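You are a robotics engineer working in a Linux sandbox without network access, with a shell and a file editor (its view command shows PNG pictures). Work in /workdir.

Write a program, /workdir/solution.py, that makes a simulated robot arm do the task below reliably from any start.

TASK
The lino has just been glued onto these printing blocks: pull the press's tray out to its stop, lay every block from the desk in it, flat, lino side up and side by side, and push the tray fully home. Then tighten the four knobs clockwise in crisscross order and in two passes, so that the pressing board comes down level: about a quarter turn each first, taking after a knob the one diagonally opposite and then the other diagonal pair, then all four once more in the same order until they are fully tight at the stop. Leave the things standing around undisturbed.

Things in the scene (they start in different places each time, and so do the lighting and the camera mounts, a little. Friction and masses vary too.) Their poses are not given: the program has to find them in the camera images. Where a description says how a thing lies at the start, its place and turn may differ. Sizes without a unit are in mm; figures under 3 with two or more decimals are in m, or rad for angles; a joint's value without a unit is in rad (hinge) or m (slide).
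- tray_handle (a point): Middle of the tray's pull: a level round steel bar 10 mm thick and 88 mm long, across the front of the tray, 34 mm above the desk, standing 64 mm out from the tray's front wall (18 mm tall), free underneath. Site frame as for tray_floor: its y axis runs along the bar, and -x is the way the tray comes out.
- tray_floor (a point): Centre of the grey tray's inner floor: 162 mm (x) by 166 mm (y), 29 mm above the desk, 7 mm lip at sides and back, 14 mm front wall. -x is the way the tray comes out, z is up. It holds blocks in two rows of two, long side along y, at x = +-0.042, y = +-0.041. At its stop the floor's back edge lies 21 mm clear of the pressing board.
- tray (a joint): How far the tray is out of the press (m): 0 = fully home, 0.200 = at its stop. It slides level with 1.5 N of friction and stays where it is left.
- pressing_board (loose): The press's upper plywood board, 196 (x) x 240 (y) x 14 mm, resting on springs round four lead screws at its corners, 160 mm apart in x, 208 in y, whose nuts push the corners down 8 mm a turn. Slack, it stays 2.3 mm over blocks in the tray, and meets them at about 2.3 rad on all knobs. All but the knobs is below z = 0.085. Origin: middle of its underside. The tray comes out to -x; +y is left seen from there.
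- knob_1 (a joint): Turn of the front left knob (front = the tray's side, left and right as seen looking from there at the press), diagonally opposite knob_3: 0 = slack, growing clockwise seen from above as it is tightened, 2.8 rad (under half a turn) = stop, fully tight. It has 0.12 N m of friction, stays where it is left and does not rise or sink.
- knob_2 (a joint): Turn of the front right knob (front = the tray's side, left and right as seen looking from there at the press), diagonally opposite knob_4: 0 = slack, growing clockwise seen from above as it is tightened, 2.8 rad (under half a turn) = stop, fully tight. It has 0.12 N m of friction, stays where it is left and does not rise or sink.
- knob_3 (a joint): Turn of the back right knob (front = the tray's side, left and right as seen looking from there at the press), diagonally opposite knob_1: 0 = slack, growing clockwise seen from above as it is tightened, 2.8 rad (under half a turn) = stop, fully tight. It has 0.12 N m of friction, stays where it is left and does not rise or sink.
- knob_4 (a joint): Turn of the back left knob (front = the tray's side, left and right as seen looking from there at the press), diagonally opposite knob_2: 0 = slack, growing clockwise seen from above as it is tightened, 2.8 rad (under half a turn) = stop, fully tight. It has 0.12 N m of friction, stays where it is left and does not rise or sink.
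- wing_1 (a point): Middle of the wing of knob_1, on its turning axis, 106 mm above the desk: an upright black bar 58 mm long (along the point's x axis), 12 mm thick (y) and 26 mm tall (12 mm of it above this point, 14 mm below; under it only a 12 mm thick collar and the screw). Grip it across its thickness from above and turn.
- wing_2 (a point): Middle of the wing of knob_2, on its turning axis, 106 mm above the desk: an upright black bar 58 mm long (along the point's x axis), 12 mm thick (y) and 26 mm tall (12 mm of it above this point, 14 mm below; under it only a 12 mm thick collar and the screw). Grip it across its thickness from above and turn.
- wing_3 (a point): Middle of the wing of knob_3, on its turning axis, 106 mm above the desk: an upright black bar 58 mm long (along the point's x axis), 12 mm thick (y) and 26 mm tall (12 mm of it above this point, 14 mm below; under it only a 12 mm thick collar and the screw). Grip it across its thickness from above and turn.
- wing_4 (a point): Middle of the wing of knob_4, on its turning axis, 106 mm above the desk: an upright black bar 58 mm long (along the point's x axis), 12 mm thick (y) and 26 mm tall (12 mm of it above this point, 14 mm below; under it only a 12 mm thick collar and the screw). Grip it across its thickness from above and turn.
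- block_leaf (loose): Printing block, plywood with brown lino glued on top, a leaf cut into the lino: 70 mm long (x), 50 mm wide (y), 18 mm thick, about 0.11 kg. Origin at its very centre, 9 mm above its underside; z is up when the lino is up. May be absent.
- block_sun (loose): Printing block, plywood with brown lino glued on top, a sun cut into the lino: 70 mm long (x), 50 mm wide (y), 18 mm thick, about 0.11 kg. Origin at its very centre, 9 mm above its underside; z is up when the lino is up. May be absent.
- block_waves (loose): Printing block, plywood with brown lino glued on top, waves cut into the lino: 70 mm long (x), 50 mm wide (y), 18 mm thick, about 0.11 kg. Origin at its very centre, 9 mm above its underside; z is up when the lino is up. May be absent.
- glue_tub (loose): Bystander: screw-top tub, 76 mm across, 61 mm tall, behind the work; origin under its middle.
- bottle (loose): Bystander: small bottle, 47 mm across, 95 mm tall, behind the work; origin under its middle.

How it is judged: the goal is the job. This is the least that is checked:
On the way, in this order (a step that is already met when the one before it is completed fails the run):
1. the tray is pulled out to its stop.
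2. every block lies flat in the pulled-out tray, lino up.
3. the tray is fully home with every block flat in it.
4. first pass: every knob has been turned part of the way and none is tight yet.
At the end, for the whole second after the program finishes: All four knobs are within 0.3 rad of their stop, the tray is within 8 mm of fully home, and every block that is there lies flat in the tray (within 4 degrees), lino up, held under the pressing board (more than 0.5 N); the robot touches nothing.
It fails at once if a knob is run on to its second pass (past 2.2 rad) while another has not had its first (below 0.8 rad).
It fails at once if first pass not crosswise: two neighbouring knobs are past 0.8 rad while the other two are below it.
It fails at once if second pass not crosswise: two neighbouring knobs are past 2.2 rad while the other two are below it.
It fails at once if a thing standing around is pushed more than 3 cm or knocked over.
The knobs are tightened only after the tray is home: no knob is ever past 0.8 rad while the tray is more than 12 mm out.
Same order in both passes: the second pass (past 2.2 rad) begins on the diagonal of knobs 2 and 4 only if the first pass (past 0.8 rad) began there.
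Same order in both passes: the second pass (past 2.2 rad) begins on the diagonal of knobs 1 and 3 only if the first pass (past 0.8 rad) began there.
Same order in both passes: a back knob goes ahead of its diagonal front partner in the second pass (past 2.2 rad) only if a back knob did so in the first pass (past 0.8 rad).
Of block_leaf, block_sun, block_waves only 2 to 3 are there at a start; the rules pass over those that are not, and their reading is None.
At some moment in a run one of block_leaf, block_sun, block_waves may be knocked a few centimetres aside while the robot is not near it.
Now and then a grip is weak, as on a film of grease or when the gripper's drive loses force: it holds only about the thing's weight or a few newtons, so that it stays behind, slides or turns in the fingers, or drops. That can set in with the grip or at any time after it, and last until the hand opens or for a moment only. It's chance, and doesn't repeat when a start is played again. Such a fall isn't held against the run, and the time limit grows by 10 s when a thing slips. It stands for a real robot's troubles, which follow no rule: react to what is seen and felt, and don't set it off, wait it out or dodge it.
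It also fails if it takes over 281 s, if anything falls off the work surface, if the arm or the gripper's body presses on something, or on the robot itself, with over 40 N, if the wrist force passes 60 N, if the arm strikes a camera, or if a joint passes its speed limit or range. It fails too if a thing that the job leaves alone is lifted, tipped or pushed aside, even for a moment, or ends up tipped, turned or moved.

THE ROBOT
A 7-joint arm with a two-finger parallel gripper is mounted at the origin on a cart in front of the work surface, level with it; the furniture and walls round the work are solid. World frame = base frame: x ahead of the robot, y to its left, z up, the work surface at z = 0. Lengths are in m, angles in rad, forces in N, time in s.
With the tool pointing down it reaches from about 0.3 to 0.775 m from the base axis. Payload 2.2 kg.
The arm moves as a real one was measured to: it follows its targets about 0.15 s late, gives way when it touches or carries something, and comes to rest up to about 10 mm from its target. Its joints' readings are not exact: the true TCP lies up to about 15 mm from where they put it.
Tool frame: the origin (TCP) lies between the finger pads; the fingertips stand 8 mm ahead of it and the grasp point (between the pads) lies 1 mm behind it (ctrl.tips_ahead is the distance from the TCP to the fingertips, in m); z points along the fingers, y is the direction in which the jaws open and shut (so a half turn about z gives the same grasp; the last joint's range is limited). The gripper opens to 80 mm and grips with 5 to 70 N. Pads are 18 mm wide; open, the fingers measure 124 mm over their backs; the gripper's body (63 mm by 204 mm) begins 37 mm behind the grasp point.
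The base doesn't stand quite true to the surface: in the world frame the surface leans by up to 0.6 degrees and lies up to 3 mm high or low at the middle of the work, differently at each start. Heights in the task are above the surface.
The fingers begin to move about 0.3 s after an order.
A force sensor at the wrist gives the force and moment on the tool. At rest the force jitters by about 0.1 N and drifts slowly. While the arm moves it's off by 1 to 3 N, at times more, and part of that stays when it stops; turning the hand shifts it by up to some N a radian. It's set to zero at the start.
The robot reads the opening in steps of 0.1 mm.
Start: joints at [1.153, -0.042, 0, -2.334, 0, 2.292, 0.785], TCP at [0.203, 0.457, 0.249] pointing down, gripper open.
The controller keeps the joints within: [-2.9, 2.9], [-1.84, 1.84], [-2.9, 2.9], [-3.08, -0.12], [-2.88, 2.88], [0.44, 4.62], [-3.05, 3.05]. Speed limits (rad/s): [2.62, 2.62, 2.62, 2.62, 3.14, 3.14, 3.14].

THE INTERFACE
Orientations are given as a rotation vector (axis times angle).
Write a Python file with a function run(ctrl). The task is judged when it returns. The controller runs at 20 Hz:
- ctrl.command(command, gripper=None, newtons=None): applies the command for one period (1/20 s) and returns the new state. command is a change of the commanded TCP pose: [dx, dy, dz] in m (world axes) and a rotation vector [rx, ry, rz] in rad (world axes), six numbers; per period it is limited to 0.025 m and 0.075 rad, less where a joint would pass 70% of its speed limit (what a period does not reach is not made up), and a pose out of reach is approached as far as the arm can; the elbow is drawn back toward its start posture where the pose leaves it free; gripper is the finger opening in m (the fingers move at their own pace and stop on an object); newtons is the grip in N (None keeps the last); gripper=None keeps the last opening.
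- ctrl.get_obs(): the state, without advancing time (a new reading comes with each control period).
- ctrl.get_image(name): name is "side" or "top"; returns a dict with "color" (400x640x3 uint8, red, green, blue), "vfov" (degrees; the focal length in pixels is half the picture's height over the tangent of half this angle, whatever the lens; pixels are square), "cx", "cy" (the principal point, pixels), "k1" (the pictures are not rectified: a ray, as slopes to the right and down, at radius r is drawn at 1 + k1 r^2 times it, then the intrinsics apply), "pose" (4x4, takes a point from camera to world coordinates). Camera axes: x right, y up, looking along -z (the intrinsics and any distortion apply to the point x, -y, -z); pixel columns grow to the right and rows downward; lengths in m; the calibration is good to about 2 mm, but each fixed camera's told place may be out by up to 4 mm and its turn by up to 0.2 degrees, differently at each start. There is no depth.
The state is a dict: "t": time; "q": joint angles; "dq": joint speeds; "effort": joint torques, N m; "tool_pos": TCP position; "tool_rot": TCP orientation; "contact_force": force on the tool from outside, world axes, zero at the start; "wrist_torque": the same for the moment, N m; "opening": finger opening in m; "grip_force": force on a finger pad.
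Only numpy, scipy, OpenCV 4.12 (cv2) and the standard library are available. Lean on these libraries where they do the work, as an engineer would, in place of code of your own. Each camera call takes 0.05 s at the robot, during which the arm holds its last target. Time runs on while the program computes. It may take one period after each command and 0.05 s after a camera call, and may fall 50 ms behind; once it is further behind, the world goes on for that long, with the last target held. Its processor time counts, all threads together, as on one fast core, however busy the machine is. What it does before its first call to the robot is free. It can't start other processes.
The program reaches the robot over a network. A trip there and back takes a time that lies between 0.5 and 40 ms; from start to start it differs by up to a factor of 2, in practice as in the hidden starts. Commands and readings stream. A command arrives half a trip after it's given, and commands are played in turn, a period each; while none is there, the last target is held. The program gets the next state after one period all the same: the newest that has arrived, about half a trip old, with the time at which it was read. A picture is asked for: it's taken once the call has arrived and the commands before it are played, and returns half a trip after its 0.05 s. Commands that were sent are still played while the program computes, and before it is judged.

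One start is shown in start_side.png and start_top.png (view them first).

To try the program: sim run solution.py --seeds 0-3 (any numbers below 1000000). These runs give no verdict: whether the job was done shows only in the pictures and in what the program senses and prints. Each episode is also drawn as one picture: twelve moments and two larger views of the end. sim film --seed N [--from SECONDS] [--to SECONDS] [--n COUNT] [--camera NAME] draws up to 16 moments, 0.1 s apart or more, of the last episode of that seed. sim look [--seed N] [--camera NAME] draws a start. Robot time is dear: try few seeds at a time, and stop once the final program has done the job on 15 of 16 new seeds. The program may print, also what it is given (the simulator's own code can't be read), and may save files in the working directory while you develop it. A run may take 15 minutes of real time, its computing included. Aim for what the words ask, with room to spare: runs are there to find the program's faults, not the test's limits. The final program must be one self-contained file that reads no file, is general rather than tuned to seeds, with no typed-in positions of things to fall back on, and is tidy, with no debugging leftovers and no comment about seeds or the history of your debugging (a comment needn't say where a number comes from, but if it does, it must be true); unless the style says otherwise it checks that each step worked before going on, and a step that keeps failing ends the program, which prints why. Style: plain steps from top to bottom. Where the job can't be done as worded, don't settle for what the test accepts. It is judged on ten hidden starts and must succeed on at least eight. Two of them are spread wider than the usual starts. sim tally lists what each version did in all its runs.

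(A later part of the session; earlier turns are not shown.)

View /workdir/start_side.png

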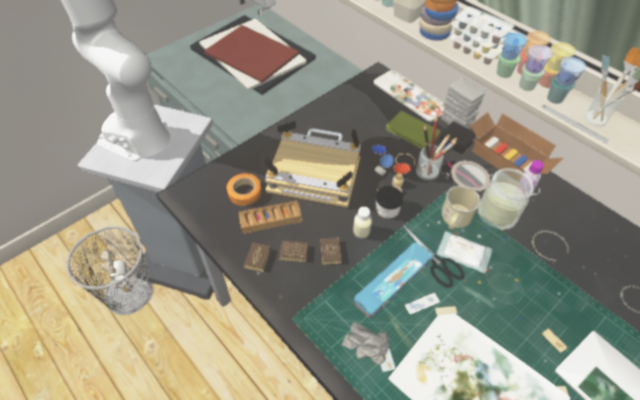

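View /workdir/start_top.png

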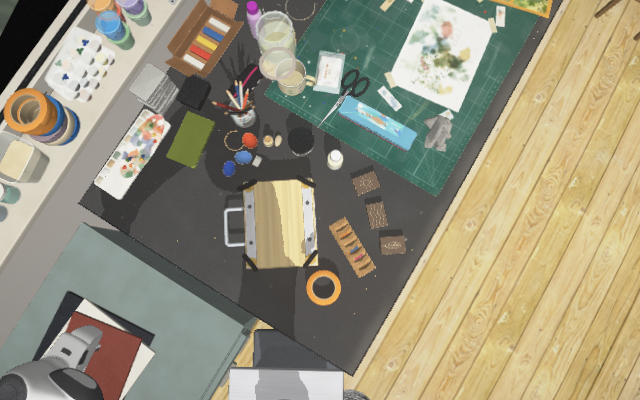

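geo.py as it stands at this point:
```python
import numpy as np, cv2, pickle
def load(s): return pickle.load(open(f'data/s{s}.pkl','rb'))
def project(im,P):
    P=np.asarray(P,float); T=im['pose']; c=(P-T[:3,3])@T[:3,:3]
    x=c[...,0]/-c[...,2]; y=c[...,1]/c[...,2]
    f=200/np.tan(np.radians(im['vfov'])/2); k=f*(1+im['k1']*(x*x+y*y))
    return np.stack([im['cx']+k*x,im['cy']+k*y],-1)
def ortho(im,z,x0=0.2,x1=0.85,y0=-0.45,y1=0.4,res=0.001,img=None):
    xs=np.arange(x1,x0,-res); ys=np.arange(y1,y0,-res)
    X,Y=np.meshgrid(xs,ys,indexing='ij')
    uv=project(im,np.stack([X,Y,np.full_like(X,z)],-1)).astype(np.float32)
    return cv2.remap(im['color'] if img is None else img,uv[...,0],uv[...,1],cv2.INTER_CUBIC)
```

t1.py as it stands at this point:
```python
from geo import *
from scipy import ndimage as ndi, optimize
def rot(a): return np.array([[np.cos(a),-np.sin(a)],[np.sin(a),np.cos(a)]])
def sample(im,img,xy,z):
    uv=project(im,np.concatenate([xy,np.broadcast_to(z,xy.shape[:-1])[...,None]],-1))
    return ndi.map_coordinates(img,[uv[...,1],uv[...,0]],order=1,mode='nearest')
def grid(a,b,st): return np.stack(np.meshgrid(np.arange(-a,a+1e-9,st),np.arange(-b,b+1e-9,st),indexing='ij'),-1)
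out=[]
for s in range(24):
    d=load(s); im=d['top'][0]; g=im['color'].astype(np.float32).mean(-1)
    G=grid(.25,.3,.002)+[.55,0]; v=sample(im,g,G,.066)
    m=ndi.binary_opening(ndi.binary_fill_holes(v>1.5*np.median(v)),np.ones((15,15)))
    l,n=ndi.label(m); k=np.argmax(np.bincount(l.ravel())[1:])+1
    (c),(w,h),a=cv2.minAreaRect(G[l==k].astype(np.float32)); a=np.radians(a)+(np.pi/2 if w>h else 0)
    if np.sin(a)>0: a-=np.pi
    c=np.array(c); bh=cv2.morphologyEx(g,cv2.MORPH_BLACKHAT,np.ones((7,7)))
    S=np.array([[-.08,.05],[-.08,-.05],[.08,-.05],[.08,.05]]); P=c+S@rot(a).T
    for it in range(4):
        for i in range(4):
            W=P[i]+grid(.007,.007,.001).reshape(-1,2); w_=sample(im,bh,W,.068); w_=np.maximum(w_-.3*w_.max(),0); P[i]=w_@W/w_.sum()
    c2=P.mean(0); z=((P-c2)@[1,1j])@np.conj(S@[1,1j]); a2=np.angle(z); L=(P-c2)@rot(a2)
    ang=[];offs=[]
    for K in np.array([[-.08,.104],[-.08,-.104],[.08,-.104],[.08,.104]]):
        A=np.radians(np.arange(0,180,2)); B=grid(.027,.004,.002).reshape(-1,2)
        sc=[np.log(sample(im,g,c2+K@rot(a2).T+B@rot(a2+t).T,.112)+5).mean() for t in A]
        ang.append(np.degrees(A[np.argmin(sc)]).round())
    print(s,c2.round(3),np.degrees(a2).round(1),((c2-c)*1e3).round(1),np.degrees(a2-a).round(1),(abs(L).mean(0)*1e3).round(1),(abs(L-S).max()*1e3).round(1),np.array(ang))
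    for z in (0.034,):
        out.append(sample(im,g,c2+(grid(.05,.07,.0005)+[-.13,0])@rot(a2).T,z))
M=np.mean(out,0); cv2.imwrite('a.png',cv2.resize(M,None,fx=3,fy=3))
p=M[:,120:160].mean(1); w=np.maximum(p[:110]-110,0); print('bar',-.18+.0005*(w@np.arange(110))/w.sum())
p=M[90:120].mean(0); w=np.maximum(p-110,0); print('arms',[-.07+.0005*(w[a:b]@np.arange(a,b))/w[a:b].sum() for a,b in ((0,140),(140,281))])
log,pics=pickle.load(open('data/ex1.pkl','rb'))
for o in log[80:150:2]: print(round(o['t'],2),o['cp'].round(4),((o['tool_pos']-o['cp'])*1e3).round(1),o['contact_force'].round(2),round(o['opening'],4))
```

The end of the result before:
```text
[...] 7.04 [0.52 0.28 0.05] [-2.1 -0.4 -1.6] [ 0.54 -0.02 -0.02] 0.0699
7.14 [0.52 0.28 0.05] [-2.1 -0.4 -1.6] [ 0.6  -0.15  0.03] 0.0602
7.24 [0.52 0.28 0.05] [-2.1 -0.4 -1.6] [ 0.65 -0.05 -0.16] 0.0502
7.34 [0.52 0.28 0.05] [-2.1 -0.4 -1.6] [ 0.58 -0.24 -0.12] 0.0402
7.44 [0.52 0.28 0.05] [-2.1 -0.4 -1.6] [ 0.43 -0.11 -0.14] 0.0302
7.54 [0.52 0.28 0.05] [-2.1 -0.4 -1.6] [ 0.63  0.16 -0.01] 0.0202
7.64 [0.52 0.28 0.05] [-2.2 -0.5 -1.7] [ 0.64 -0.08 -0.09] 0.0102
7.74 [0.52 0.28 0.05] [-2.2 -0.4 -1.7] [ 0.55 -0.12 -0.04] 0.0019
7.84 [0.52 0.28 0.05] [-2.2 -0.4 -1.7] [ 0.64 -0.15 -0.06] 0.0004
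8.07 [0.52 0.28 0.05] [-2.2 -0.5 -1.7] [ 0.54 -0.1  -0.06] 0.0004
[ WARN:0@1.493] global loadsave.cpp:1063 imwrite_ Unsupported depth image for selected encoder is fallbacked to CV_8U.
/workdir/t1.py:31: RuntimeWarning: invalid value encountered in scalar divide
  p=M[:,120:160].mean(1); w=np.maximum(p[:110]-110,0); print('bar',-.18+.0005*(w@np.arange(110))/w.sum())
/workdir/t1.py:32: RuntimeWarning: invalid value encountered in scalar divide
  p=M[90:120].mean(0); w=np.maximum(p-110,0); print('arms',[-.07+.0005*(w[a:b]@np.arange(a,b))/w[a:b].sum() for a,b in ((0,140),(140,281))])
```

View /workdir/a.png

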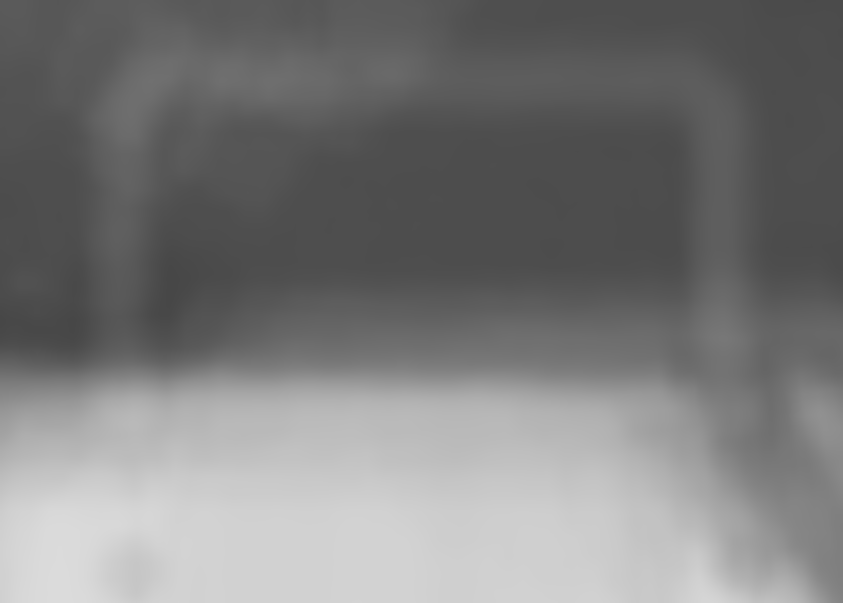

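```bash
cd /workdir; sed -i 's/ndi.binary_fill_holes(v>1.5\*np.median(v))/ndi.binary_closing(v>1.5*np.median(v),np.ones((5,5)))/; /^log,pics/,$d' t1.py
cat >> t1.py <<'E'
for M in out:
    p=M[:110,120:160].mean(1); w=np.maximum(p-(p.max()+np.median(p))/2,0); print(round(-180+.5*(w@np.arange(110))/w.sum(),1),end=' ')
print()
d=load(0)
for s in range(0,24,2):
    im=load(s)['top'][0]; o=ortho(im,.018,res=.002)
    hsv=cv2.cvtColor(cv2.GaussianBlur(o,(0,0),1),cv2.COLOR_RGB2HSV_FULL)
    print(s,'rack',o[160:166,267:271].mean((0,1)).round(),'desk',o[160:180,50:70].mean((0,1)).round(),o[205:215,335:345].mean((0,1)).round(),'board',o[130:150,170:190].mean((0,1)).round())
E
python3 t1.py
```

View /workdir/a.png

```text
0 [0.574 0.028] -92.8 [1.8 0.1] -0.3 [80.5 50.2] 0.5 [ 12. 114.  64. 150.]
1 [0.564 0.043] -87.1 [0.4 1.5] 0.1 [80.1 49.9] 0.2 [ 22. 124.  62. 154.]
2 [0.563 0.028] -96.2 [ 1.5 -0.5] 0.5 [80.3 50.2] 0.4 [ 16. 120.  64. 158.]
3 [0.552 0.021] -89.0 [1.1 0.4] -0.2 [80.  50.1] 0.2 [ 24. 124.  58. 154.]
4 [0.58  0.037] -96.4 [ 1.3 -0.7] 0.3 [80.1 50.1] 0.2 [ 16. 112.  58. 158.]
5 [0.578 0.047] -93.5 [2.1 2.3] -0.1 [80.1 50. ] 0.3 [  4. 120.  62. 156.]
6 [0.571 0.028] -91.9 [0.9 1.6] -0.7 [80.5 50.1] 0.5 [ 26. 128.  52. 166.]
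7 [0.574 0.051] -94.1 [1.2 0.5] -0.2 [80.4 50.2] 0.6 [ 16. 126.  62. 160.]
8 [0.561 0.054] -86.1 [1.7 1.4] 0.3 [80.2 50.2] 0.4 [ 18. 126.  62. 162.]
9 [0.587 0.028] -86.4 [1.1 1.9] 0.1 [80.1 50.1] 0.3 [ 20. 120.  68. 164.]
10 [0.585 0.025] -95.4 [2.6 2. ] -0.2 [80.5 50.1] 0.7 [  8. 114.  62. 154.]
11 [0.548 0.034] -97.0 [-0.1 -2.3] -0.7 [79.8 50. ] 0.3 [ 16. 124.  58. 152.]
12 [0.559 0.056] -95.0 [ 1.  -0.4] -0.3 [80.1 50. ] 0.3 [  8. 130.  58. 164.]
13 [0.583 0.05 ] -93.7 [1.7 0.6] -0.3 [80.4 50.3] 0.5 [  8. 126.  52. 164.]
14 [0.577 0.035] -84.9 [3.1 2.5] -0.2 [80.  50.1] 0.2 [ 32. 116.  68. 152.]
15 [0.573 0.05 ] -96.7 [1.5 1.8] 0.0 [80.2 50.1] 0.4 [  8. 118.  50. 154.]
16 [0.569 0.03 ] -92.3 [1.1 1.2] -0.5 [80.2 50.3] 0.4 [ 10. 126.  56. 162.]
17 [0.57  0.038] -84.4 [0.9 1.3] -0.3 [80.2 50.2] 0.4 [ 20. 116.  58. 150.]
18 [0.565 0.048] -96.3 [2.2 1.2] -0.3 [80.  50.2] 0.3 [ 26. 124.  52. 148.]
19 [0.566 0.057] -96.4 [1.8 2.3] 0.1 [80.1 50.2] 0.3 [ 10. 114.  60. 156.]
20 [0.559 0.03 ] -89.8 [2.5 4.2] 0.2 [80.1 50.2] 0.3 [ 24. 118.  62. 162.]
21 [0.582 0.045] -96.2 [ 0.5 -0.4] -0.5 [80.6 50.3] 0.6 [ 14. 126.  54. 148.]
22 [0.563 0.022] -88.1 [1.3 0.4] -0.2 [80.  50.2] 0.4 [ 18. 118.  68. 156.]
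23 [0.576 0.018] -90.8 [1.5 0.3] -0.8 [80.4 50.2] 0.5 [ 22. 124.  60. 148.]
bar -0.161257899558435
arms [np.float64(-0.050288014296650314), np.float64(0.05001580293761851)]
-155.6 -156.3 -159.9 -166.8 -169.7 -153.1 -166.8 -169.5 -154.6 -152.7 -161.0 -171.9 -169.7 -170.6 -161.2 -161.9 -153.0 -165.4 -162.2 -158.7 -164.1 -171.8 -153.9 -156.6 
0 rack [174. 134.  88.] desk [80. 79. 77.] [76. 76. 74.] board [238. 221. 169.]
2 rack [185. 141.  91.] desk [81. 79. 76.] [75. 73. 70.] board [244. 232. 180.]
4 rack [168. 131.  87.] desk [88. 86. 84.] [84. 83. 82.] board [238. 236. 184.]
6 rack [150. 117.  80.] desk [78. 77. 76.] [80. 77. 74.] board [222. 201. 156.]
8 rack [171. 135.  89.] desk [90. 86. 81.] [87. 83. 79.] board [238. 232. 177.]
10 rack [171. 131.  88.] desk [83. 80. 78.] [86. 82. 77.] board [239. 219. 169.]
12 rack [162. 125.  81.] desk [80. 79. 77.] [79. 78. 76.] board [235. 220. 163.]
14 rack [174. 132.  86.] desk [82. 79. 77.] [81. 78. 76.] board [233. 213. 162.]
16 rack [174. 136.  88.] desk [85. 84. 81.] [82. 81. 79.] board [239. 228. 177.]
18 rack [160. 123.  79.] desk [76. 74. 72.] [73. 72. 69.] board [237. 212. 158.]
20 rack [126.  98.  66.] desk [69. 68. 66.] [80. 76. 70.] board [217. 191. 141.]
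22 rack [173. 133.  88.] desk [88. 85. 83.] [85. 82. 81.] board [240. 238. 192.]
[ WARN:0@1.360] global loadsave.cpp:1063 imwrite_ Unsupported depth image for selected encoder is fallbacked to CV_8U.
```

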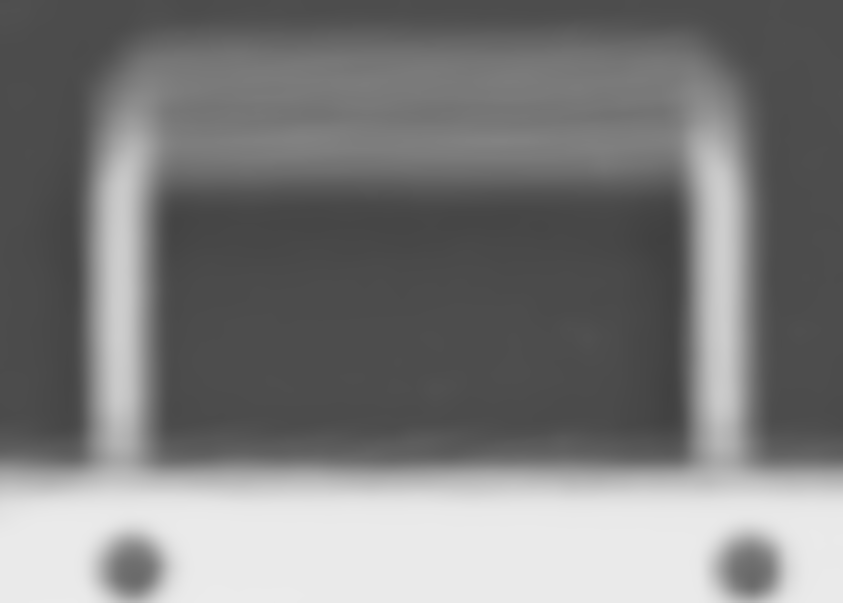

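```bash
cd /workdir; cat > ex2.py <<'E'
import pickle, numpy as np
from scipy.spatial.transform import Rotation as R
def down(y,t=0): return R.from_euler('z',y)*R.from_euler('x',np.pi+t)
def run(ctrl):
    log=[];pics=[]
    o=ctrl.get_obs(); S=dict(p=o['tool_pos'].copy(),r=R.from_rotvec(o['tool_rot']),tag='')
    def step(p,r,g=None,n=None):
        o=ctrl.command(np.r_[p-S['p'],(r*S['r'].inv()).as_rotvec()],g,n); S['p']=p;S['r']=r
        log.append(dict(o,cp=p,cr=r.as_rotvec(),tag=S['tag'])); return o
    def move(p,r,v=0.25,g=None):
        p=np.array(p,float);p0=S['p'];r0=S['r'];w=(r*r0.inv()).as_rotvec()
        n=int(max(np.linalg.norm(p-p0)/v,np.linalg.norm(w)/0.9,0.3)*1.5*20)
        for i in range(1,n+1):
            s=i/n;s=s*s*(3-2*s); step(p0+s*(p-p0),R.from_rotvec(w*s)*r0,g)
    def wait(n,g=None,f=None):
        for i in range(n): o=step(S['p'],S['r'],g,f)
        return o
    def snap(): pics.append(dict(obs=ctrl.get_obs(),top=ctrl.get_image('top'),side=ctrl.get_image('side')))
    def guard(d,v,F,L):
        f0=wait(8)['contact_force']
        for i in range(int(L/v*20)):
            o=step(S['p']+np.array(d)*v/20,S['r'])
            if -(o['contact_force']-f0)@d>F: break
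        return wait(10)
    a=np.radians(-92.8); ex=np.array([np.cos(a),np.sin(a),0]); ey=np.array([-np.sin(a),np.cos(a),0]); ez=np.array([0,0,1.])
    P=lambda x,y,z: np.array([.574,.028,0])+x*ex+y*ey+z*ez
    y0=a+np.pi/2; home=S['p'],S['r']
    move(P(-.23,0,.04),down(y0),g=0.0); S['tag']='desk'; o=guard(-ez,.02,5,.06); dz=o['tool_pos'][2]-.008; S['tag']=''
    print('dz',dz)
    move(P(-.23,0,.08),down(y0)); r=down(y0,-.25); print(r.as_matrix()[:,2],ex)
    move(P(-.1556,0,.08),r,g=.05); wait(10); move(P(-.1556,0,.033+dz),r,.05); S['tag']='grip'; wait(25,0,15); snap()
    S['tag']='pull'; move(S['p']-.17*ex,r,.08); guard(-ex,.02,8,.06); S['tag']='back'; move(S['p']+.004*ex,r); wait(10); o=wait(20,.04); S['tag']=''
    move(S['p']+.06*ez,r); move(P(-.325,.05,.08),down(a+np.pi),g=.05); move(P(-.325,.05,.033+dz),S['r'],.05)
    def null(n,k=.0002):
        for i in range(n):
            f=ctrl.get_obs()['contact_force']-f0; step(S['p']+k*f,S['r'])
    f0=wait(10)['contact_force']; S['tag']='arm'; wait(20,0,20); null(30); wait(20,.05); S['tag']=''
    move(S['p']+.13*ez,S['r']); move(*home); wait(10); snap()
    w=a+np.radians(114); move(P(-.08,-.104,.17),down(w+np.pi/2*0),g=.05); wait(5); move(P(-.08,-.104,.105+dz),S['r'],.05)
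    f0=wait(10)['contact_force']; S['tag']='wing'; wait(20,0,40); null(25); S['tag']='turn'
    t0=ctrl.get_obs()['wrist_torque'][2]
    for i in range(100):
        o=ctrl.get_obs(); f=o['contact_force']-f0; step(S['p']+.0002*f,R.from_euler('z',-.03)*S['r'])
        if abs(o['wrist_torque'][2]-t0)>.7 or o['q'][6]>2.9: break
    null(15); wait(20,.05); move(S['p']+.06*ez,S['r'])
    pickle.dump((log,pics),open('data/ex2.pkl','wb'))
E
sim run ex2.py --seeds 0; cat > show.py <<'E'
from geo import *
from scipy.spatial.transform import Rotation as R
np.set_printoptions(suppress=True,linewidth=200)
log,pics=pickle.load(open('data/ex2.pkl','rb'))
for i,o in enumerate(log):
  if o['tag'] and i%3==0: print(o['tag'],round(o['t'],2),(o['tool_pos']*1e3).round(1),((o['tool_pos']-o['cp'])*1e3).round(1),((R.from_rotvec(o['tool_rot'])*R.from_rotvec(o['cr']).inv()).as_rotvec()*1e3).round(),o['contact_force'].round(1),o['wrist_torque'].round(2),round(o['opening']*1e3,1),round(o['grip_force'],1),o['q'][6].round(2))
p=pics[1]; cv2.imwrite('a.png',np.vstack([ortho(p['top'],.029,.4,.75,-.15,.45,.0006),ortho(p['side'],.029,.4,.75,-.15,.45,.0006)])[...,::-1])
E
python3 show.py
```

View /workdir/a.png

```text
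seed 0: ran (44.11 s)
  peaks (forces smoothed over 0.04 s; joint_speed as a share of its limit): {'wrist_N': 14.25, 'joint_speed': 0.59}
  printed:
    dz 0.0119519114192333
    [-0.01208563 -0.24710859 -0.96891242] [-0.04884977 -0.99880614  0.        ]
seed 0 drawn, picture: /workdir/pics/film_28_0.png
1 run
desk 2.9 [579.9 253.8  42.9] [-5.3 -3.9  2.9] [-15. -14.  31.] [ 1.4 -1.2  0. ] [-0.   -0.06 -0.01] 0.4 0.0 1.11
desk 3.05 [582.5 254.7  41.2] [-2.7 -3.1  1.2] [ -9. -14.  19.] [ 0.8 -1.   0.1] [-0.   -0.05 -0.02] 0.4 0.0 1.12
desk 3.2 [582.5 256.5  41.3] [-2.8 -1.2  1.3] [ -3. -12.  13.] [ 0.5 -0.9 -0.1] [-0.   -0.04  0.  ] 0.4 0.0 1.13
desk 3.35 [582.3 257.2  41. ] [-3.  -0.6  3. ] [  1. -10.   9.] [ 0.6 -0.9  0.2] [-0.02 -0.02 -0.01] 0.4 0.0 1.13
desk 3.5 [581.9 257.1  40.2] [-3.4 -0.6  5.2] [ 4. -8.  7.] [ 0.9 -0.4 -0.1] [-0.01 -0.04 -0.  ] 0.4 0.0 1.13
desk 3.65 [580.8 256.7  37.7] [-4.5 -1.   5.7] [ 3. -3.  7.] [ 0.3 -0.7 -0.3] [-0.03 -0.04 -0.  ] 0.4 0.0 1.14
desk 3.8 [580.  256.4  34.6] [-5.3 -1.3  5.6] [1. 1. 7.] [ 0.9 -0.8  0.1] [-0.02 -0.04  0.  ] 0.4 0.0 1.14
desk 3.95 [579.7 256.3  31.7] [-5.6 -1.5  5.7] [0. 5. 7.] [ 0.6 -0.3 -0.3] [ 0.   -0.03 -0.  ] 0.4 0.0 1.15
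desk 4.1 [579.3 256.1  28.9] [-5.9 -1.6  5.9] [-1.  8.  7.] [ 0.8 -0.8 -0. ] [-0.01 -0.06 -0.01] 0.4 0.0 1.15
desk 4.25 [579.  255.9  26. ] [-6.2 -1.8  6. ] [-2. 11.  6.] [ 0.8 -0.9  0.3] [ 0.   -0.07 -0.01] 0.4 0.0 1.16
desk 4.4 [578.7 255.8  23.1] [-6.5 -2.   6.1] [-4. 14.  6.] [ 0.2 -0.4 -0. ] [-0.02 -0.06 -0.01] 0.4 0.0 1.16
desk 4.55 [578.4 255.6  20.3] [-6.8 -2.1  6.3] [-5. 17.  6.] [ 0.9 -0.2  0.4] [-0.01 -0.05 -0.  ] 0.4 0.4 1.16
desk 4.7 [578.5 255.6  20. ] [-6.8 -2.1  7. ] [-5. 17.  7.] [-4.6 -2.7 10. ] [-0.44  1.11  0.03] 0.4 5.0 1.17
desk 4.85 [578.5 255.6  20. ] [-6.7 -2.1  7. ] [-5. 17.  7.] [-6.  -3.6 12.2] [-0.57  1.44  0.03] 0.4 6.1 1.17
desk 5.0 [578.5 255.6  19.9] [-6.7 -2.1  6.9] [-6. 17.  7.] [-6.1 -3.4 12.3] [-0.57  1.43  0.03] 0.4 6.1 1.18
grip 7.7 [575.1 181.9  47.4] [-6.5 -1.5  2.4] [ 1. 21.  1.] [ 0.7 -0.5 -0.3] [ 0.36 -0.1  -0.  ] 50.0 0.0 1.33
grip 7.85 [575.6 182.2  47.7] [-6.  -1.2  2.7] [ 1. 20.  1.] [ 0.9 -0.5  0. ] [ 0.36 -0.11 -0.  ] 50.0 0.0 1.33
grip 8.0 [575.7 182.3  47.8] [-5.9 -1.1  2.8] [ 1. 19.  1.] [ 0.7 -0.5 -0. ] [ 0.36 -0.11  0.01] 40.0 0.0 1.34
grip 8.15 [575.7 182.4  47.8] [-5.9 -1.1  2.8] [ 0. 19.  1.] [ 0.7 -0.5  0. ] [ 0.36 -0.1  -0.  ] 25.1 0.0 1.34
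grip 8.3 [575.8 182.2  47.8] [-5.8 -1.2  2.9] [-1. 18.  2.] [ 0.1 -2.   2.3] [-0.07  0.13 -0.03] 10.2 1.2 1.34
grip 8.45 [575.9 182.1  47.8] [-5.7 -1.3  2.9] [-1. 18.  2.] [-1.6 -1.2  3.3] [ 0.05  0.42 -0.1 ] 9.7 15.0 1.34
grip 8.6 [575.9 182.2  47.8] [-5.7 -1.3  2.9] [-1. 18.  2.] [-1.7 -1.5  3. ] [ 0.03  0.44 -0.11] 9.7 15.0 1.34
grip 8.75 [575.9 182.2  47.8] [-5.7 -1.2  2.9] [-2. 18.  2.] [-1.8 -1.6  2.8] [-0.02  0.48 -0.12] 9.7 15.0 1.34
pull 9.03 [575.9 182.2  47.8] [-5.7 -1.7  2.9] [-2. 17.  2.] [-2.  -1.8  3. ] [-0.04  0.51 -0.13] 9.7 15.0 1.34
pull 9.18 [575.8 182.3  47.8] [-5.9 -4.2  2.9] [-3. 17.  2.] [-1.2 -2.2  2.8] [-0.1   0.33 -0.08] 9.7 15.0 1.34
pull 9.32 [575.9 183.5  47.9] [-6.1 -7.4  3. ] [-2. 16.  3.] [ 0.9 -2.5  0.2] [-0.03 -0.06  0.02] 9.7 15.0 1.34
pull 9.47 [576.1 187.6  47.9] [-6.2 -9.6  3. ] [ 1. 14.  3.] [ 0.6 -3.   0.5] [-0.09 -0.02  0.  ] 9.7 15.0 1.35
pull 9.62 [576.4 194.   48. ] [ -6.3 -10.8   3. ] [ 6. 11.  4.] [ 0.9 -2.6  1.2] [-0.14  0.15 -0.03] 9.7 15.0 1.36
pull 9.78 [576.8 201.8  48.1] [ -6.3 -12.    3.1] [13.  7.  5.] [-1.1 -2.4  1.5] [-0.22  0.37 -0.09] 9.7 15.0 1.36
pull 9.93 [577.2 210.8  48.2] [ -6.4 -13.1   3.2] [19.  3.  7.] [-1.1 -2.3  1.1] [-0.27  0.39 -0.09] 9.7 15.0 1.37
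pull 10.07 [577.7 220.9  48.3] [ -6.4 -13.9   3.3] [20.  1.  8.] [-1.  -1.9  1.4] [-0.27  0.37 -0.1 ] 9.7 15.0 1.39
pull 10.22 [578.2 231.7  48.4] [ -6.5 -14.6   3.5] [18. -0.  9.] [-2.1 -1.9  1.9] [-0.27  0.37 -0.1 ] 9.7 15.0 1.4
pull 10.38 [578.8 243.   48.6] [ -6.5 -15.2   3.6] [17. -1. 10.] [-1.  -3.1  1.3] [-0.26  0.38 -0.13] 9.7 15.0 1.41
pull 10.53 [579.3 254.6  48.7] [ -6.5 -15.7   3.7] [15. -1. 11.] [-0.9 -2.9  2.2] [-0.25  0.4  -0.14] 9.7 15.0 1.43
pull 10.68 [579.9 266.4  48.8] [ -6.5 -16.    3.9] [14. -2. 11.] [-0.7 -3.1  2.9] [-0.24  0.42 -0.17] 9.7 15.0 1.44
pull 10.82 [580.5 278.2  49. ] [ -6.5 -16.    4.1] [12. -3. 12.] [-1.5 -3.7  1.6] [-0.23  0.45 -0.18] 9.7 15.0 1.45
pull 10.97 [581.1 289.7  49.2] [ -6.5 -15.9   4.2] [10. -4. 13.] [-1.2 -3.   2.1] [-0.2   0.49 -0.19] 9.7 15.0 1.47
pull 11.12 [581.7 300.7  49.3] [ -6.4 -15.5   4.3] [ 7. -4. 14.] [-2.3 -2.9  2.3] [-0.19  0.55 -0.21] 9.7 15.0 1.48
pull 11.28 [582.2 311.1  49.4] [ -6.4 -14.8   4.5] [ 5. -5. 15.] [-2.6 -2.4  2.9] [-0.17  0.6  -0.23] 9.7 15.0 1.49
pull 11.43 [582.7 320.7  49.6] [ -6.3 -13.9   4.6] [ 3. -5. 15.] [-2.2 -3.4  1.2] [-0.14  0.67 -0.26] 9.7 15.0 1.5
pull 11.57 [583.1 329.1  49.7] [ -6.2 -12.6   4.7] [ 1. -5. 15.] [-2.4 -2.3  2.9] [-0.15  0.71 -0.28] 9.7 15.0 1.51
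pull 11.72 [583.5 336.4  49.8] [ -6.2 -11.    4.8] [ 0. -5. 15.] [-2.6 -2.7  3.8] [-0.14  0.77 -0.3 ] 9.7 15.0 1.51
pull 11.88 [583.8 342.2  49.9] [-6.  -9.1  4.9] [-0. -4. 14.] [-3.5 -2.6  3. ] [-0.12  0.81 -0.32] 9.7 15.0 1.52
pull 12.03 [584.  346.2  49.9] [-5.9 -6.9  5. ] [-1. -3. 14.] [-3.4 -2.4  3.3] [-0.11  0.88 -0.32] 9.7 15.0 1.52
pull 12.18 [584.1 348.3  49.9] [-5.8 -4.9  5. ] [-2. -2. 14.] [-3.6 -2.   3.8] [-0.1   0.96 -0.34] 9.7 15.0 1.52
pull 12.32 [584.1 348.7  49.9] [-5.8 -4.5  5. ] [-2. -1. 13.] [-3.9 -1.9  3.9] [-0.11  0.95 -0.34] 9.7 15.0 1.52
pull 12.47 [584.1 348.7  49.9] [-5.8 -4.5  5. ] [-2. -0. 13.] [-4.  -1.9  4.1] [-0.12  0.96 -0.32] 9.7 15.0 1.52
pull 12.62 [584.1 348.9  49.9] [-5.9 -7.3  5. ] [-2. -0. 12.] [-3.9 -2.1  3.8] [-0.14  0.97 -0.33] 9.7 15.0 1.52
pull 12.78 [584.2 350.7  50. ] [-6.  -8.5  5. ] [-1. -0. 13.] [-3.6 -2.1  3.3] [-0.15  0.9  -0.32] 9.7 15.0 1.52
pull 12.93 [584.4 354.   50. ] [-6.  -8.2  5.1] [-1. -1. 13.] [-3.4 -2.5  3.5] [-0.13  0.87 -0.34] 9.7 15.0 1.52
pull 13.07 [584.5 357.2  50.1] [-6.  -8.   5.1] [-1. -1. 13.] [-3.  -2.   3.7] [-0.14  0.9  -0.33] 9.7 15.0 1.52
pull 13.22 [584.7 360.1  50.1] [-6.  -8.1  5.2] [-1. -1. 13.] [-3.8 -2.4  3.8] [-0.14  0.91 -0.34] 9.7 15.0 1.53
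pull 13.38 [584.8 363.   50.1] [-6.  -8.2  5.2] [-2. -1. 13.] [-3.7 -1.9  3.7] [-0.15  0.93 -0.34] 9.7 15.0 1.53
pull 13.53 [584.9 366.   50.2] [-6.  -8.2  5.3] [-2. -1. 13.] [-3.9 -1.8  3.7] [-0.13  0.91 -0.34] 9.7 15.0 1.53
pull 13.68 [585.1 369.   50.2] [-6.  -8.2  5.3] [-2. -1. 13.] [-3.5 -2.1  4. ] [-0.14  0.93 -0.33] 9.7 15.0 1.53
pull 13.82 [585.2 372.   50.3] [-6.  -8.2  5.3] [-2. -1. 13.] [-4.1 -2.3  3.9] [-0.15  0.93 -0.33] 9.7 15.0 1.53
pull 13.97 [585.4 375.   50.3] [-6.  -8.2  5.4] [-2. -1. 13.] [-4.5 -2.1  5. ] [-0.14  0.94 -0.35] 9.7 15.0 1.54
pull 14.12 [585.5 378.   50.4] [-6.  -8.2  5.4] [-2. -0. 13.] [-3.8 -1.9  4.1] [-0.15  0.94 -0.35] 9.7 15.0 1.54
pull 14.28 [585.6 379.5  50.4] [-6.1 -9.6  5.4] [-5.  2. 12.] [-3.8 -5.3  5.3] [-0.84  0.93 -0.3 ] 9.7 15.0 1.54
pull 14.43 [585.6 379.6  50.4] [ -6.2 -12.6   5.5] [-10.   6.  10.] [-4.6 -6.6  4.7] [-1.08  1.08 -0.33] 9.7 15.0 1.54
pull 14.57 [585.6 379.7  50.4] [ -6.3 -15.4   5.5] [-14.  10.   9.] [-4.7 -9.1  5.1] [-1.54  1.09 -0.31] 9.7 15.0 1.54
pull 14.72 [585.6 379.8  50.4] [ -6.4 -16.3   5.5] [-19.  14.   7.] [ -5.  -11.3   5.3] [-1.98  1.11 -0.28] 9.7 15.0 1.54
pull 14.88 [585.7 379.8  50.4] [ -6.3 -16.3   5.5] [-22.  17.   6.] [ -5.3 -11.2   5.4] [-2.02  1.17 -0.29] 9.7 15.0 1.54
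pull 15.03 [585.6 379.8  50.4] [ -6.4 -16.3   5.5] [-22.  17.   6.] [ -5.3 -11.3   5.5] [-2.01  1.16 -0.3 ] 9.7 15.0 1.54
back 15.18 [585.7 379.8  50.4] [ -6.3 -16.2   5.5] [-23.  17.   6.] [ -5.3 -11.2   5.6] [-2.    1.17 -0.29] 9.7 15.0 1.54
back 15.32 [585.7 379.8  50.4] [ -6.3 -14.7   5.5] [-23.  17.   6.] [ -5.2 -11.2   5.4] [-1.99  1.15 -0.29] 9.7 15.0 1.54
back 15.47 [585.7 379.8  50.4] [ -6.2 -12.9   5.5] [-23.  17.   6.] [ -5.3 -11.    5.4] [-1.94  1.16 -0.31] 9.7 15.0 1.54
back 15.62 [585.7 379.8  50.4] [ -6.1 -12.4   5.5] [-23.  17.   6.] [ -5.6 -10.3   5.5] [-1.85  1.24 -0.33] 9.7 15.0 1.54
back 15.78 [585.7 379.8  50.4] [ -6.1 -12.4   5.5] [-23.  17.   6.] [ -5.8 -10.3   5.4] [-1.83  1.25 -0.33] 9.7 15.0 1.54
back 15.93 [585.7 379.8  50.4] [ -6.1 -12.4   5.5] [-23.  17.   6.] [ -5.7 -10.3   5.4] [-1.84  1.25 -0.32] 9.7 15.0 1.54
back 16.07 [585.7 379.8  50.4] [ -6.1 -12.4   5.5] [-23.  17.   6.] [ -5.8 -10.3   5.7] [-1.82  1.26 -0.33] 9.7 15.0 1.54
back 16.23 [585.7 379.8  50.4] [ -6.1 -12.4   5.5] [-23.  17.   6.] [ -5.7 -10.3   5.5] [-1.83  1.26 -0.34] 9.7 15.0 1.54
back 16.38 [585.7 379.8  50.4] [ -6.1 -12.4   5.5] [-23.  17.   6.] [ -5.9 -10.4   5.4] [-1.81  1.25 -0.34] 9.7 15.0 1.54
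back 16.52 [586.5 383.8  49.6] [-5.4 -8.4  4.7] [-18.  13.   9.] [0.7 0.1 0.4] [ 0.41 -0.1  -0.  ] 19.7 0.0 1.54
back 16.68 [586.9 386.8  48.2] [-4.9 -5.4  3.3] [-16.  11.  12.] [ 0.4 -0.1  0.1] [ 0.41 -0.08 -0.01] 34.5 0.0 1.54
back 16.82 [587.3 387.1  47.9] [-4.5 -5.1  2.9] [-16.  10.  13.] [ 0.8 -0.6  0.1] [ 0.37 -0.09  0.  ] 39.8 0.0 1.54
back 16.98 [587.5 387.3  48.1] [-4.3 -4.9  3.2] [-16.  10.  13.] [ 0.6 -0.7 -0. ] [ 0.38 -0.08  0.01] 40.0 0.0 1.54
arm 21.77 [634.6 346.5  47.3] [-5.2 -3.7  2.3] [-10.  13. -11.] [-0.3  0.3 -0. ] [-0.01 -0.02  0.  ] 50.0 0.0 -0.17
arm 21.93 [634.6 346.5  47.2] [-5.2 -3.7  2.3] [-10.  13. -11.] [-0.3  0.4  0.2] [-0.   -0.01  0.  ] 50.0 0.0 -0.18
arm 22.07 [634.6 346.5  47.2] [-5.2 -3.7  2.2] [-10.  13. -11.] [-0.3  0.3  0.1] [-0.02 -0.02 -0.01] 44.6 0.0 -0.18
arm 22.23 [634.7 346.5  47.2] [-5.2 -3.7  2.2] [-10.  13. -11.] [-0.3  0.4  0. ] [-0.02 -0.02 -0.01] 30.2 0.0 -0.18
arm 22.38 [638.5 346.   47.2] [-1.3 -4.2  2.2] [ -7.   1. -10.] [ 7.2  2.3 -3.3] [ 0.27 -1.55  0.05] 15.2 3.7 -0.19
arm 22.52 [641.3 346.   47.1] [ 1.4 -4.1  2.1] [-4. -6. -8.] [ 3.5 -0.3  1.6] [-0.16 -0.77  0.12] 9.6 20.0 -0.19
arm 22.68 [641.3 346.1  47. ] [ 1.4 -4.1  2.1] [-5. -7. -6.] [ 2.2 -1.6  1.8] [-0.35 -0.48  0.13] 9.6 20.0 -0.19
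arm 22.82 [641.3 346.1  47.1] [ 0.1 -3.   0.9] [-5. -7. -6.] [ 1.1 -1.   1.9] [-0.36 -0.25  0.13] 9.6 20.0 -0.19
arm 22.98 [641.4 346.1  47.1] [-0.3 -2.2 -0.4] [-3. -6. -6.] [-0.6 -1.   2.2] [-0.33  0.08  0.12] 9.6 20.0 -0.2
arm 23.12 [641.4 346.1  47.1] [ 0.1 -1.4 -1.8] [-2. -5. -6.] [-1.5 -1.2  2.6] [-0.35  0.25  0.12] 9.6 20.0 -0.2
arm 23.27 [641.4 346.1  47.1] [ 0.9 -0.5 -3.4] [-1. -5. -6.] [-1.9 -1.1  2.3] [-0.35  0.35  0.12] 9.6 20.0 -0.2
arm 23.43 [641.4 346.1  47.2] [ 1.8  0.2 -4.5] [-1. -4. -6.] [-1.3 -0.8  1.1] [-0.27  0.25  0.12] 9.6 20.0 -0.2
arm 23.57 [641.5 346.1  47.2] [ 2.5  0.8 -5. ] [-0. -4. -6.] [-1.2 -0.5  0.3] [-0.21  0.19  0.11] 9.6 20.0 -0.21
arm 23.73 [641.4 346.1  47.2] [ 2.9  1.2 -5.1] [-0. -4. -6.] [-1.1 -0.4  0. ] [-0.16  0.15  0.11] 9.6 20.0 -0.21
arm 23.88 [641.4 346.1  47.2] [ 3.3  1.5 -5.2] [-0. -4. -6.] [-1.  -0.2  0.3] [-0.15  0.13  0.11] 9.6 20.0 -0.21
arm 24.02 [641.4 346.1  47.2] [ 3.7  1.8 -5.2] [-0. -4. -6.] [-0.9 -0.  -0.2] [-0.13  0.1   0.11] 9.6 20.0 -0.21
arm 24.18 [641.4 346.   47.2] [ 4.   2.  -5.1] [-0. -4. -6.] [-0.9  0.  -0.2] [-0.11  0.1   0.11] 9.6 20.0 -0.21
arm 24.32 [641.4 346.   47.2] [ 4.   2.  -5.1] [-0. -4. -6.] [-0.6  0.1 -0.1] [-0.08  0.06  0.1 ] 9.6 20.0 -0.21
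arm 24.48 [641.4 346.1  47.2] [ 4.   2.  -5.1] [-0. -4. -6.] [-0.6  0.1 -0.3] [-0.08  0.04  0.1 ] 9.6 20.0 -0.21
arm 24.62 [641.5 346.1  47.5] [ 4.1  2.  -4.7] [ 1. -4. -7.] [-0.1  0.2  0.3] [-0.03  0.01 -0.  ] 19.6 0.0 -0.21
arm 24.77 [641.7 346.   47.8] [ 4.2  1.9 -4.5] [ 1. -4. -8.] [-0.6  0.3  0.2] [-0.03  0.    0.  ] 34.4 0.0 -0.21
arm 24.93 [641.7 346.1  47.8] [ 4.2  2.  -4.5] [ 1. -4. -9.] [-0.5  0.3  0.1] [-0.04  0.03 -0.01] 48.0 0.0 -0.21
arm 25.07 [641.6 346.1  47.8] [ 4.2  2.1 -4.5] [ 1. -4. -9.] [-0.4  0.2  0.2] [-0.04  0.01 -0.  ] 50.0 0.0 -0.21
wing 34.35 [470.9 112.7 118.5] [-3.1 -0.3  1.6] [-14.  14.  -8.] [ 0.8 -0.3  0.2] [ 0.01 -0.05 -0.01] 50.0 0.0 0.65
wing 34.5 [470.9 112.8 118.5] [-3.1 -0.2  1.5] [-13.  14.  -8.] [ 0.6 -0.3  0.4] [ 0.03 -0.04 -0.  ] 50.0 0.0 0.65
wing 34.65 [470.9 112.9 118.4] [-3.1 -0.1  1.5] [-12.  15.  -8.] [ 0.6 -0.3  0.5] [ 0.01 -0.05 -0.01] 40.0 0.0 0.65
wing 34.8 [470.9 113.  118.4] [-3.2 -0.   1.4] [-11.  15.  -9.] [ 0.6 -0.1  0.2] [ 0.   -0.05 -0.02] 25.1 0.0 0.65
wing 34.95 [472.1 109.1 118.4] [-1.9 -3.9  1.4] [-11.  13. -14.] [-1.5  9.5  0.3] [ 2.81  0.67 -0.04] 11.8 40.0 0.64
wing 35.1 [472.1 109.3 118.4] [-2.  -3.7  1.4] [-10.  14. -13.] [ 1.  -3.5  1.9] [-0.73 -0.05  0.1 ] 11.8 40.0 0.64
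wing 35.25 [472.1 109.3 118.3] [-2.  -3.   0.9] [-10.  14. -13.] [ 0.5 -3.9  3.2] [-0.84 -0.02  0.11] 11.8 40.0 0.64
wing 35.4 [472.1 109.3 118.3] [-1.8 -1.  -1.2] [ -9.  14. -13.] [-0.1 -2.8  4.2] [-0.6   0.13  0.1 ] 11.8 40.0 0.64
wing 35.55 [472.1 109.2 118.3] [-1.1  0.2 -3.6] [ -8.  14. -13.] [-0.3 -1.6  2.9] [-0.37  0.17  0.08] 11.8 40.0 0.64
wing 35.7 [472.1 109.2 118.4] [-0.6  0.8 -4.7] [ -7.  14. -13.] [-0.  -1.   0.8] [-0.26  0.06  0.08] 11.8 40.0 0.64
wing 35.85 [472.1 109.1 118.4] [-0.2  1.1 -4.9] [ -7.  14. -13.] [ 0.2 -0.7  0.2] [-0.23  0.02  0.08] 11.8 40.0 0.64
wing 36.0 [472.1 109.1 118.4] [ 0.1  1.3 -5. ] [ -6.  14. -13.] [ 0.1 -0.6  0.3] [-0.23  0.02  0.09] 11.8 40.0 0.64
wing 36.15 [472.1 109.1 118.4] [ 0.4  1.5 -5.1] [ -6.  15. -13.] [-0.  -0.6  0.2] [-0.24  0.02  0.09] 11.8 40.0 0.64
wing 36.3 [472.1 109.1 118.4] [ 0.7  1.7 -5.1] [ -5.  15. -13.] [ 0.2 -0.4  0.1] [-0.26  0.    0.1 ] 11.8 40.0 0.64
wing 36.45 [472.1 109.1 118.4] [ 1.   1.8 -5.1] [ -5.  15. -13.] [ 0.2 -0.5  0.1] [-0.27  0.    0.1 ] 11.8 40.0 0.64
turn 36.6 [472.2 109.  118.4] [ 1.3  1.8 -5.1] [-4. 15. 76.] [ 0.  1. -0.] [-0.01  0.05  0.13] 11.8 40.0 0.64
turn 36.75 [472.1 109.1 118.4] [ 1.8  1.2 -4.9] [ -3.  15. 122.] [-1.1  1.2  0.1] [0.08 0.2  0.15] 11.8 40.0 0.68
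turn 36.9 [472.  109.4 118.4] [ 2.6  0.7 -5.1] [ -3.  15. 135.] [0.4 1.1 0. ] [0.21 0.06 0.12] 11.8 40.0 0.76
turn 37.05 [472.  109.7 118.4] [ 2.4 -0.  -5.1] [ -3.  15. 138.] [ 1.2  0.2 -0.3] [ 0.34 -0.05  0.14] 11.8 40.0 0.85
turn 37.2 [471.9 110.  118.4] [ 2.1 -0.  -4.7] [ -3.  15. 139.] [ 2.4 -0.5 -1.4] [ 0.32 -0.38  0.14] 11.8 40.0 0.94
turn 37.35 [471.9 110.3 118.4] [ 0.8  0.2 -3.5] [ -3.  15. 140.] [ 3.6  0.7 -2.3] [ 0.45 -0.62  0.13] 11.8 40.0 1.03
turn 37.5 [471.9 110.6 118.5] [-1.   0.1 -1.3] [ -3.  15. 141.] [ 3.9 -0.5 -5.1] [ 0.54 -0.73  0.13] 11.8 40.0 1.12
turn 37.65 [472.  110.8 118.4] [-2.7  0.3  2. ] [ -3.  14. 142.] [ 1.9  0.  -2.6] [ 0.71 -0.47  0.13] 11.8 40.1 1.21
turn 37.8 [472.  111.1 118.4] [-3.4  0.3  2.9] [ -4.  13. 144.] [1.  0.6 0. ] [ 0.81 -0.21  0.13] 11.8 40.1 1.3
turn 37.95 [472.1 111.4 118.4] [-3.3  0.3  2.5] [ -4.  13. 145.] [2.  0.1 0.9] [ 0.85 -0.23  0.14] 11.8 40.1 1.38
turn 38.1 [472.2 111.7 118.4] [-3.7  0.2  2.7] [ -3.  12. 145.] [1.7 0.  0.6] [ 0.9  -0.32  0.13] 11.8 40.2 1.47
turn 38.25 [472.4 111.9 118.4] [-4.   0.2  2.6] [ -3.  11. 145.] [ 0.5 -0.3  0. ] [ 0.93 -0.35  0.13] 11.8 40.2 1.56
turn 38.4 [472.5 112.2 118.4] [-4.1  0.2  2.8] [ -2.  10. 145.] [ 1.2 -0.5  0.1] [ 0.98 -0.4   0.13] 11.8 40.2 1.65
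turn 38.55 [472.7 112.4 118.4] [-4.4  0.4  2.9] [ -2.   9. 145.] [ 0.9  0.2 -0.5] [ 1.   -0.49  0.12] 11.8 40.2 1.74
turn 38.7 [472.9 112.6 118.4] [-4.3  0.4  3.5] [ -2.   9. 145.] [ 1.8 -0.1 -0.4] [ 0.98 -0.43  0.13] 11.8 40.2 1.83
turn 38.85 [473.1 112.8 118.4] [-4.6  0.2  3.4] [ -2.   8. 144.] [ 0.8 -0.3  0.4] [ 0.94 -0.44  0.14] 11.8 40.2 1.92
turn 39.0 [473.3 112.9 118.4] [-4.5  0.4  3.3] [ -2.   8. 144.] [ 0.7 -0.1  0.5] [ 0.91 -0.47  0.13] 11.8 40.2 2.0
turn 39.15 [473.6 113.1 118.4] [-4.3  0.4  3.3] [ -2.   7. 144.] [0.3 0.3 0.2] [ 0.88 -0.48  0.14] 11.8 40.2 2.09
turn 39.3 [473.8 113.2 118.4] [-3.7  0.2  3.6] [ -2.   7. 145.] [ 0.6 -0.5 -0.1] [ 0.84 -0.6   0.13] 11.8 40.2 2.18
turn 39.45 [474.1 113.3 118.4] [-3.3  0.3  3.4] [ -2.   6. 145.] [-0.  -0.7  1.1] [ 0.75 -0.66  0.13] 11.8 40.2 2.27
turn 39.6 [474.3 113.3 118.4] [-3.   0.6  3.5] [ -2.   5. 145.] [ 1.6  0.2 -0.6] [ 0.78 -0.84  0.14] 11.8 40.1 2.36
turn 39.75 [474.6 113.4 118.4] [-3.5  0.5  3.8] [ -2.   4. 145.] [ 1.  -1.1  0.1] [ 0.74 -0.76  0.12] 11.8 40.1 2.45
turn 39.9 [474.8 113.4 118.4] [-3.1  0.9  3.8] [ -2.   4. 145.] [ 1.5 -0.2  0.7] [ 0.7  -0.74  0.14] 11.8 40.1 2.54
turn 40.05 [475.1 113.3 118.4] [-3.1  0.6  3.8] [ -2.   4. 145.] [0.1 1.2 0.3] [ 0.77 -0.71  0.12] 11.8 40.1 2.63
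turn 40.2 [475.4 113.3 118.4] [-2.6  0.4  3.8] [ -2.   3. 145.] [ 1.2 -0.6  0.8] [ 0.58 -0.83  0.14] 11.8 40.1 2.72
turn 40.35 [475.6 113.3 118.4] [-2.4  0.2  3.6] [ -2.   3. 145.] [ 1.4 -0.4  0.2] [ 0.53 -0.83  0.14] 11.8 40.1 2.8
turn 40.5 [475.9 113.2 118.4] [-2.5  0.2  3.8] [ -2.   3. 145.] [ 2.1 -1.   0. ] [ 0.51 -0.91  0.13] 11.8 40.0 2.89
turn 40.65 [476.1 113.1 118.4] [-2.8  0.1  3.8] [ -0.   3. 114.] [ 0.8 -0.3  1.1] [ 0.62 -0.75  0.13] 11.8 40.0 2.97
turn 40.8 [476.2 113.2 118.4] [-2.6  0.6  3.2] [ 2.  2. 48.] [ 0.  -1.7  0.8] [ 0.15 -0.7   0.11] 11.8 40.0 3.01
turn 40.95 [476.2 113.2 118.3] [-2.3  1.2  3. ] [ 0.  1. 30.] [ 0.4 -0.5 -0.4] [ 0.46 -0.78  0.1 ] 11.8 40.0 3.02
turn 41.1 [476.3 113.1 118.3] [-2.2  1.1  3.3] [ 0.  1. 25.] [ 0.4  0.1 -0.2] [ 0.56 -0.79  0.11] 11.8 40.0 3.02
turn 41.25 [476.3 113.1 118.3] [-2.1  0.9  3.5] [ 0.  1. 24.] [ 0.6  0.  -0.2] [ 0.51 -0.79  0.11] 11.8 40.0 3.02
turn 41.4 [476.3 113.1 118.3] [-2.1  0.8  3.6] [ 0.  1. 24.] [ 0.6 -0.3  0.2] [ 0.47 -0.79  0.12] 11.8 40.0 3.02
turn 41.55 [476.2 113.1 118.3] [-2.1  0.8  3.5] [ 0.  1. 23.] [ 0.6 -0.2  0.1] [ 0.47 -0.78  0.11] 11.8 40.0 3.02
turn 41.7 [476.3 112.9 118.2] [-2.   0.5  3.5] [ 0.  1. 22.] [-0.2 -1.5  0.4] [-0.05 -0.06 -0.02] 13.5 0.0 3.03
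turn 41.85 [475.9 111.5 116.6] [-2.4 -0.9  1.8] [-2.  4. 18.] [-1.2 -1.7 -0.1] [-0.1  -0.04 -0.01] 26.8 0.0 3.03
turn 42.0 [475.6 111.4 116. ] [-2.7 -1.   1.3] [-3.  5. 17.] [-0.2 -1.5  0.3] [-0.08 -0.06 -0.02] 41.7 0.0 3.03
turn 42.15 [475.6 111.4 116. ] [-2.7 -1.   1.3] [-3.  5. 17.] [-0.4 -1.5  0.3] [-0.08 -0.07 -0.02] 49.5 0.0 3.03
turn 42.3 [475.6 111.4 116. ] [-2.7 -1.   1.3] [-3.  5. 17.] [-0.3 -1.7  0.1] [-0.09 -0.06 -0.02] 50.0 0.0 3.03
turn 42.45 [475.6 111.4 116. ] [-2.7 -1.  -6.3] [-3.  5. 17.] [-0.4 -1.7  0.1] [-0.08 -0.05 -0.  ] 50.0 0.0 3.03
turn 42.6 [478.4 110.6 118.6] [  0.1  -1.8 -31.2] [-6. -2. 16.] [-0.8 -1.8 -1. ] [-0.07 -0.01 -0.01] 50.0 0.0 3.03
turn 42.75 [486.2 109.3 138.2] [  7.9  -3.  -34.5] [-12. -16.  14.] [-0.2 -1.5 -1.5] [-0.11 -0.06 -0.01] 50.0 0.0 3.03
```

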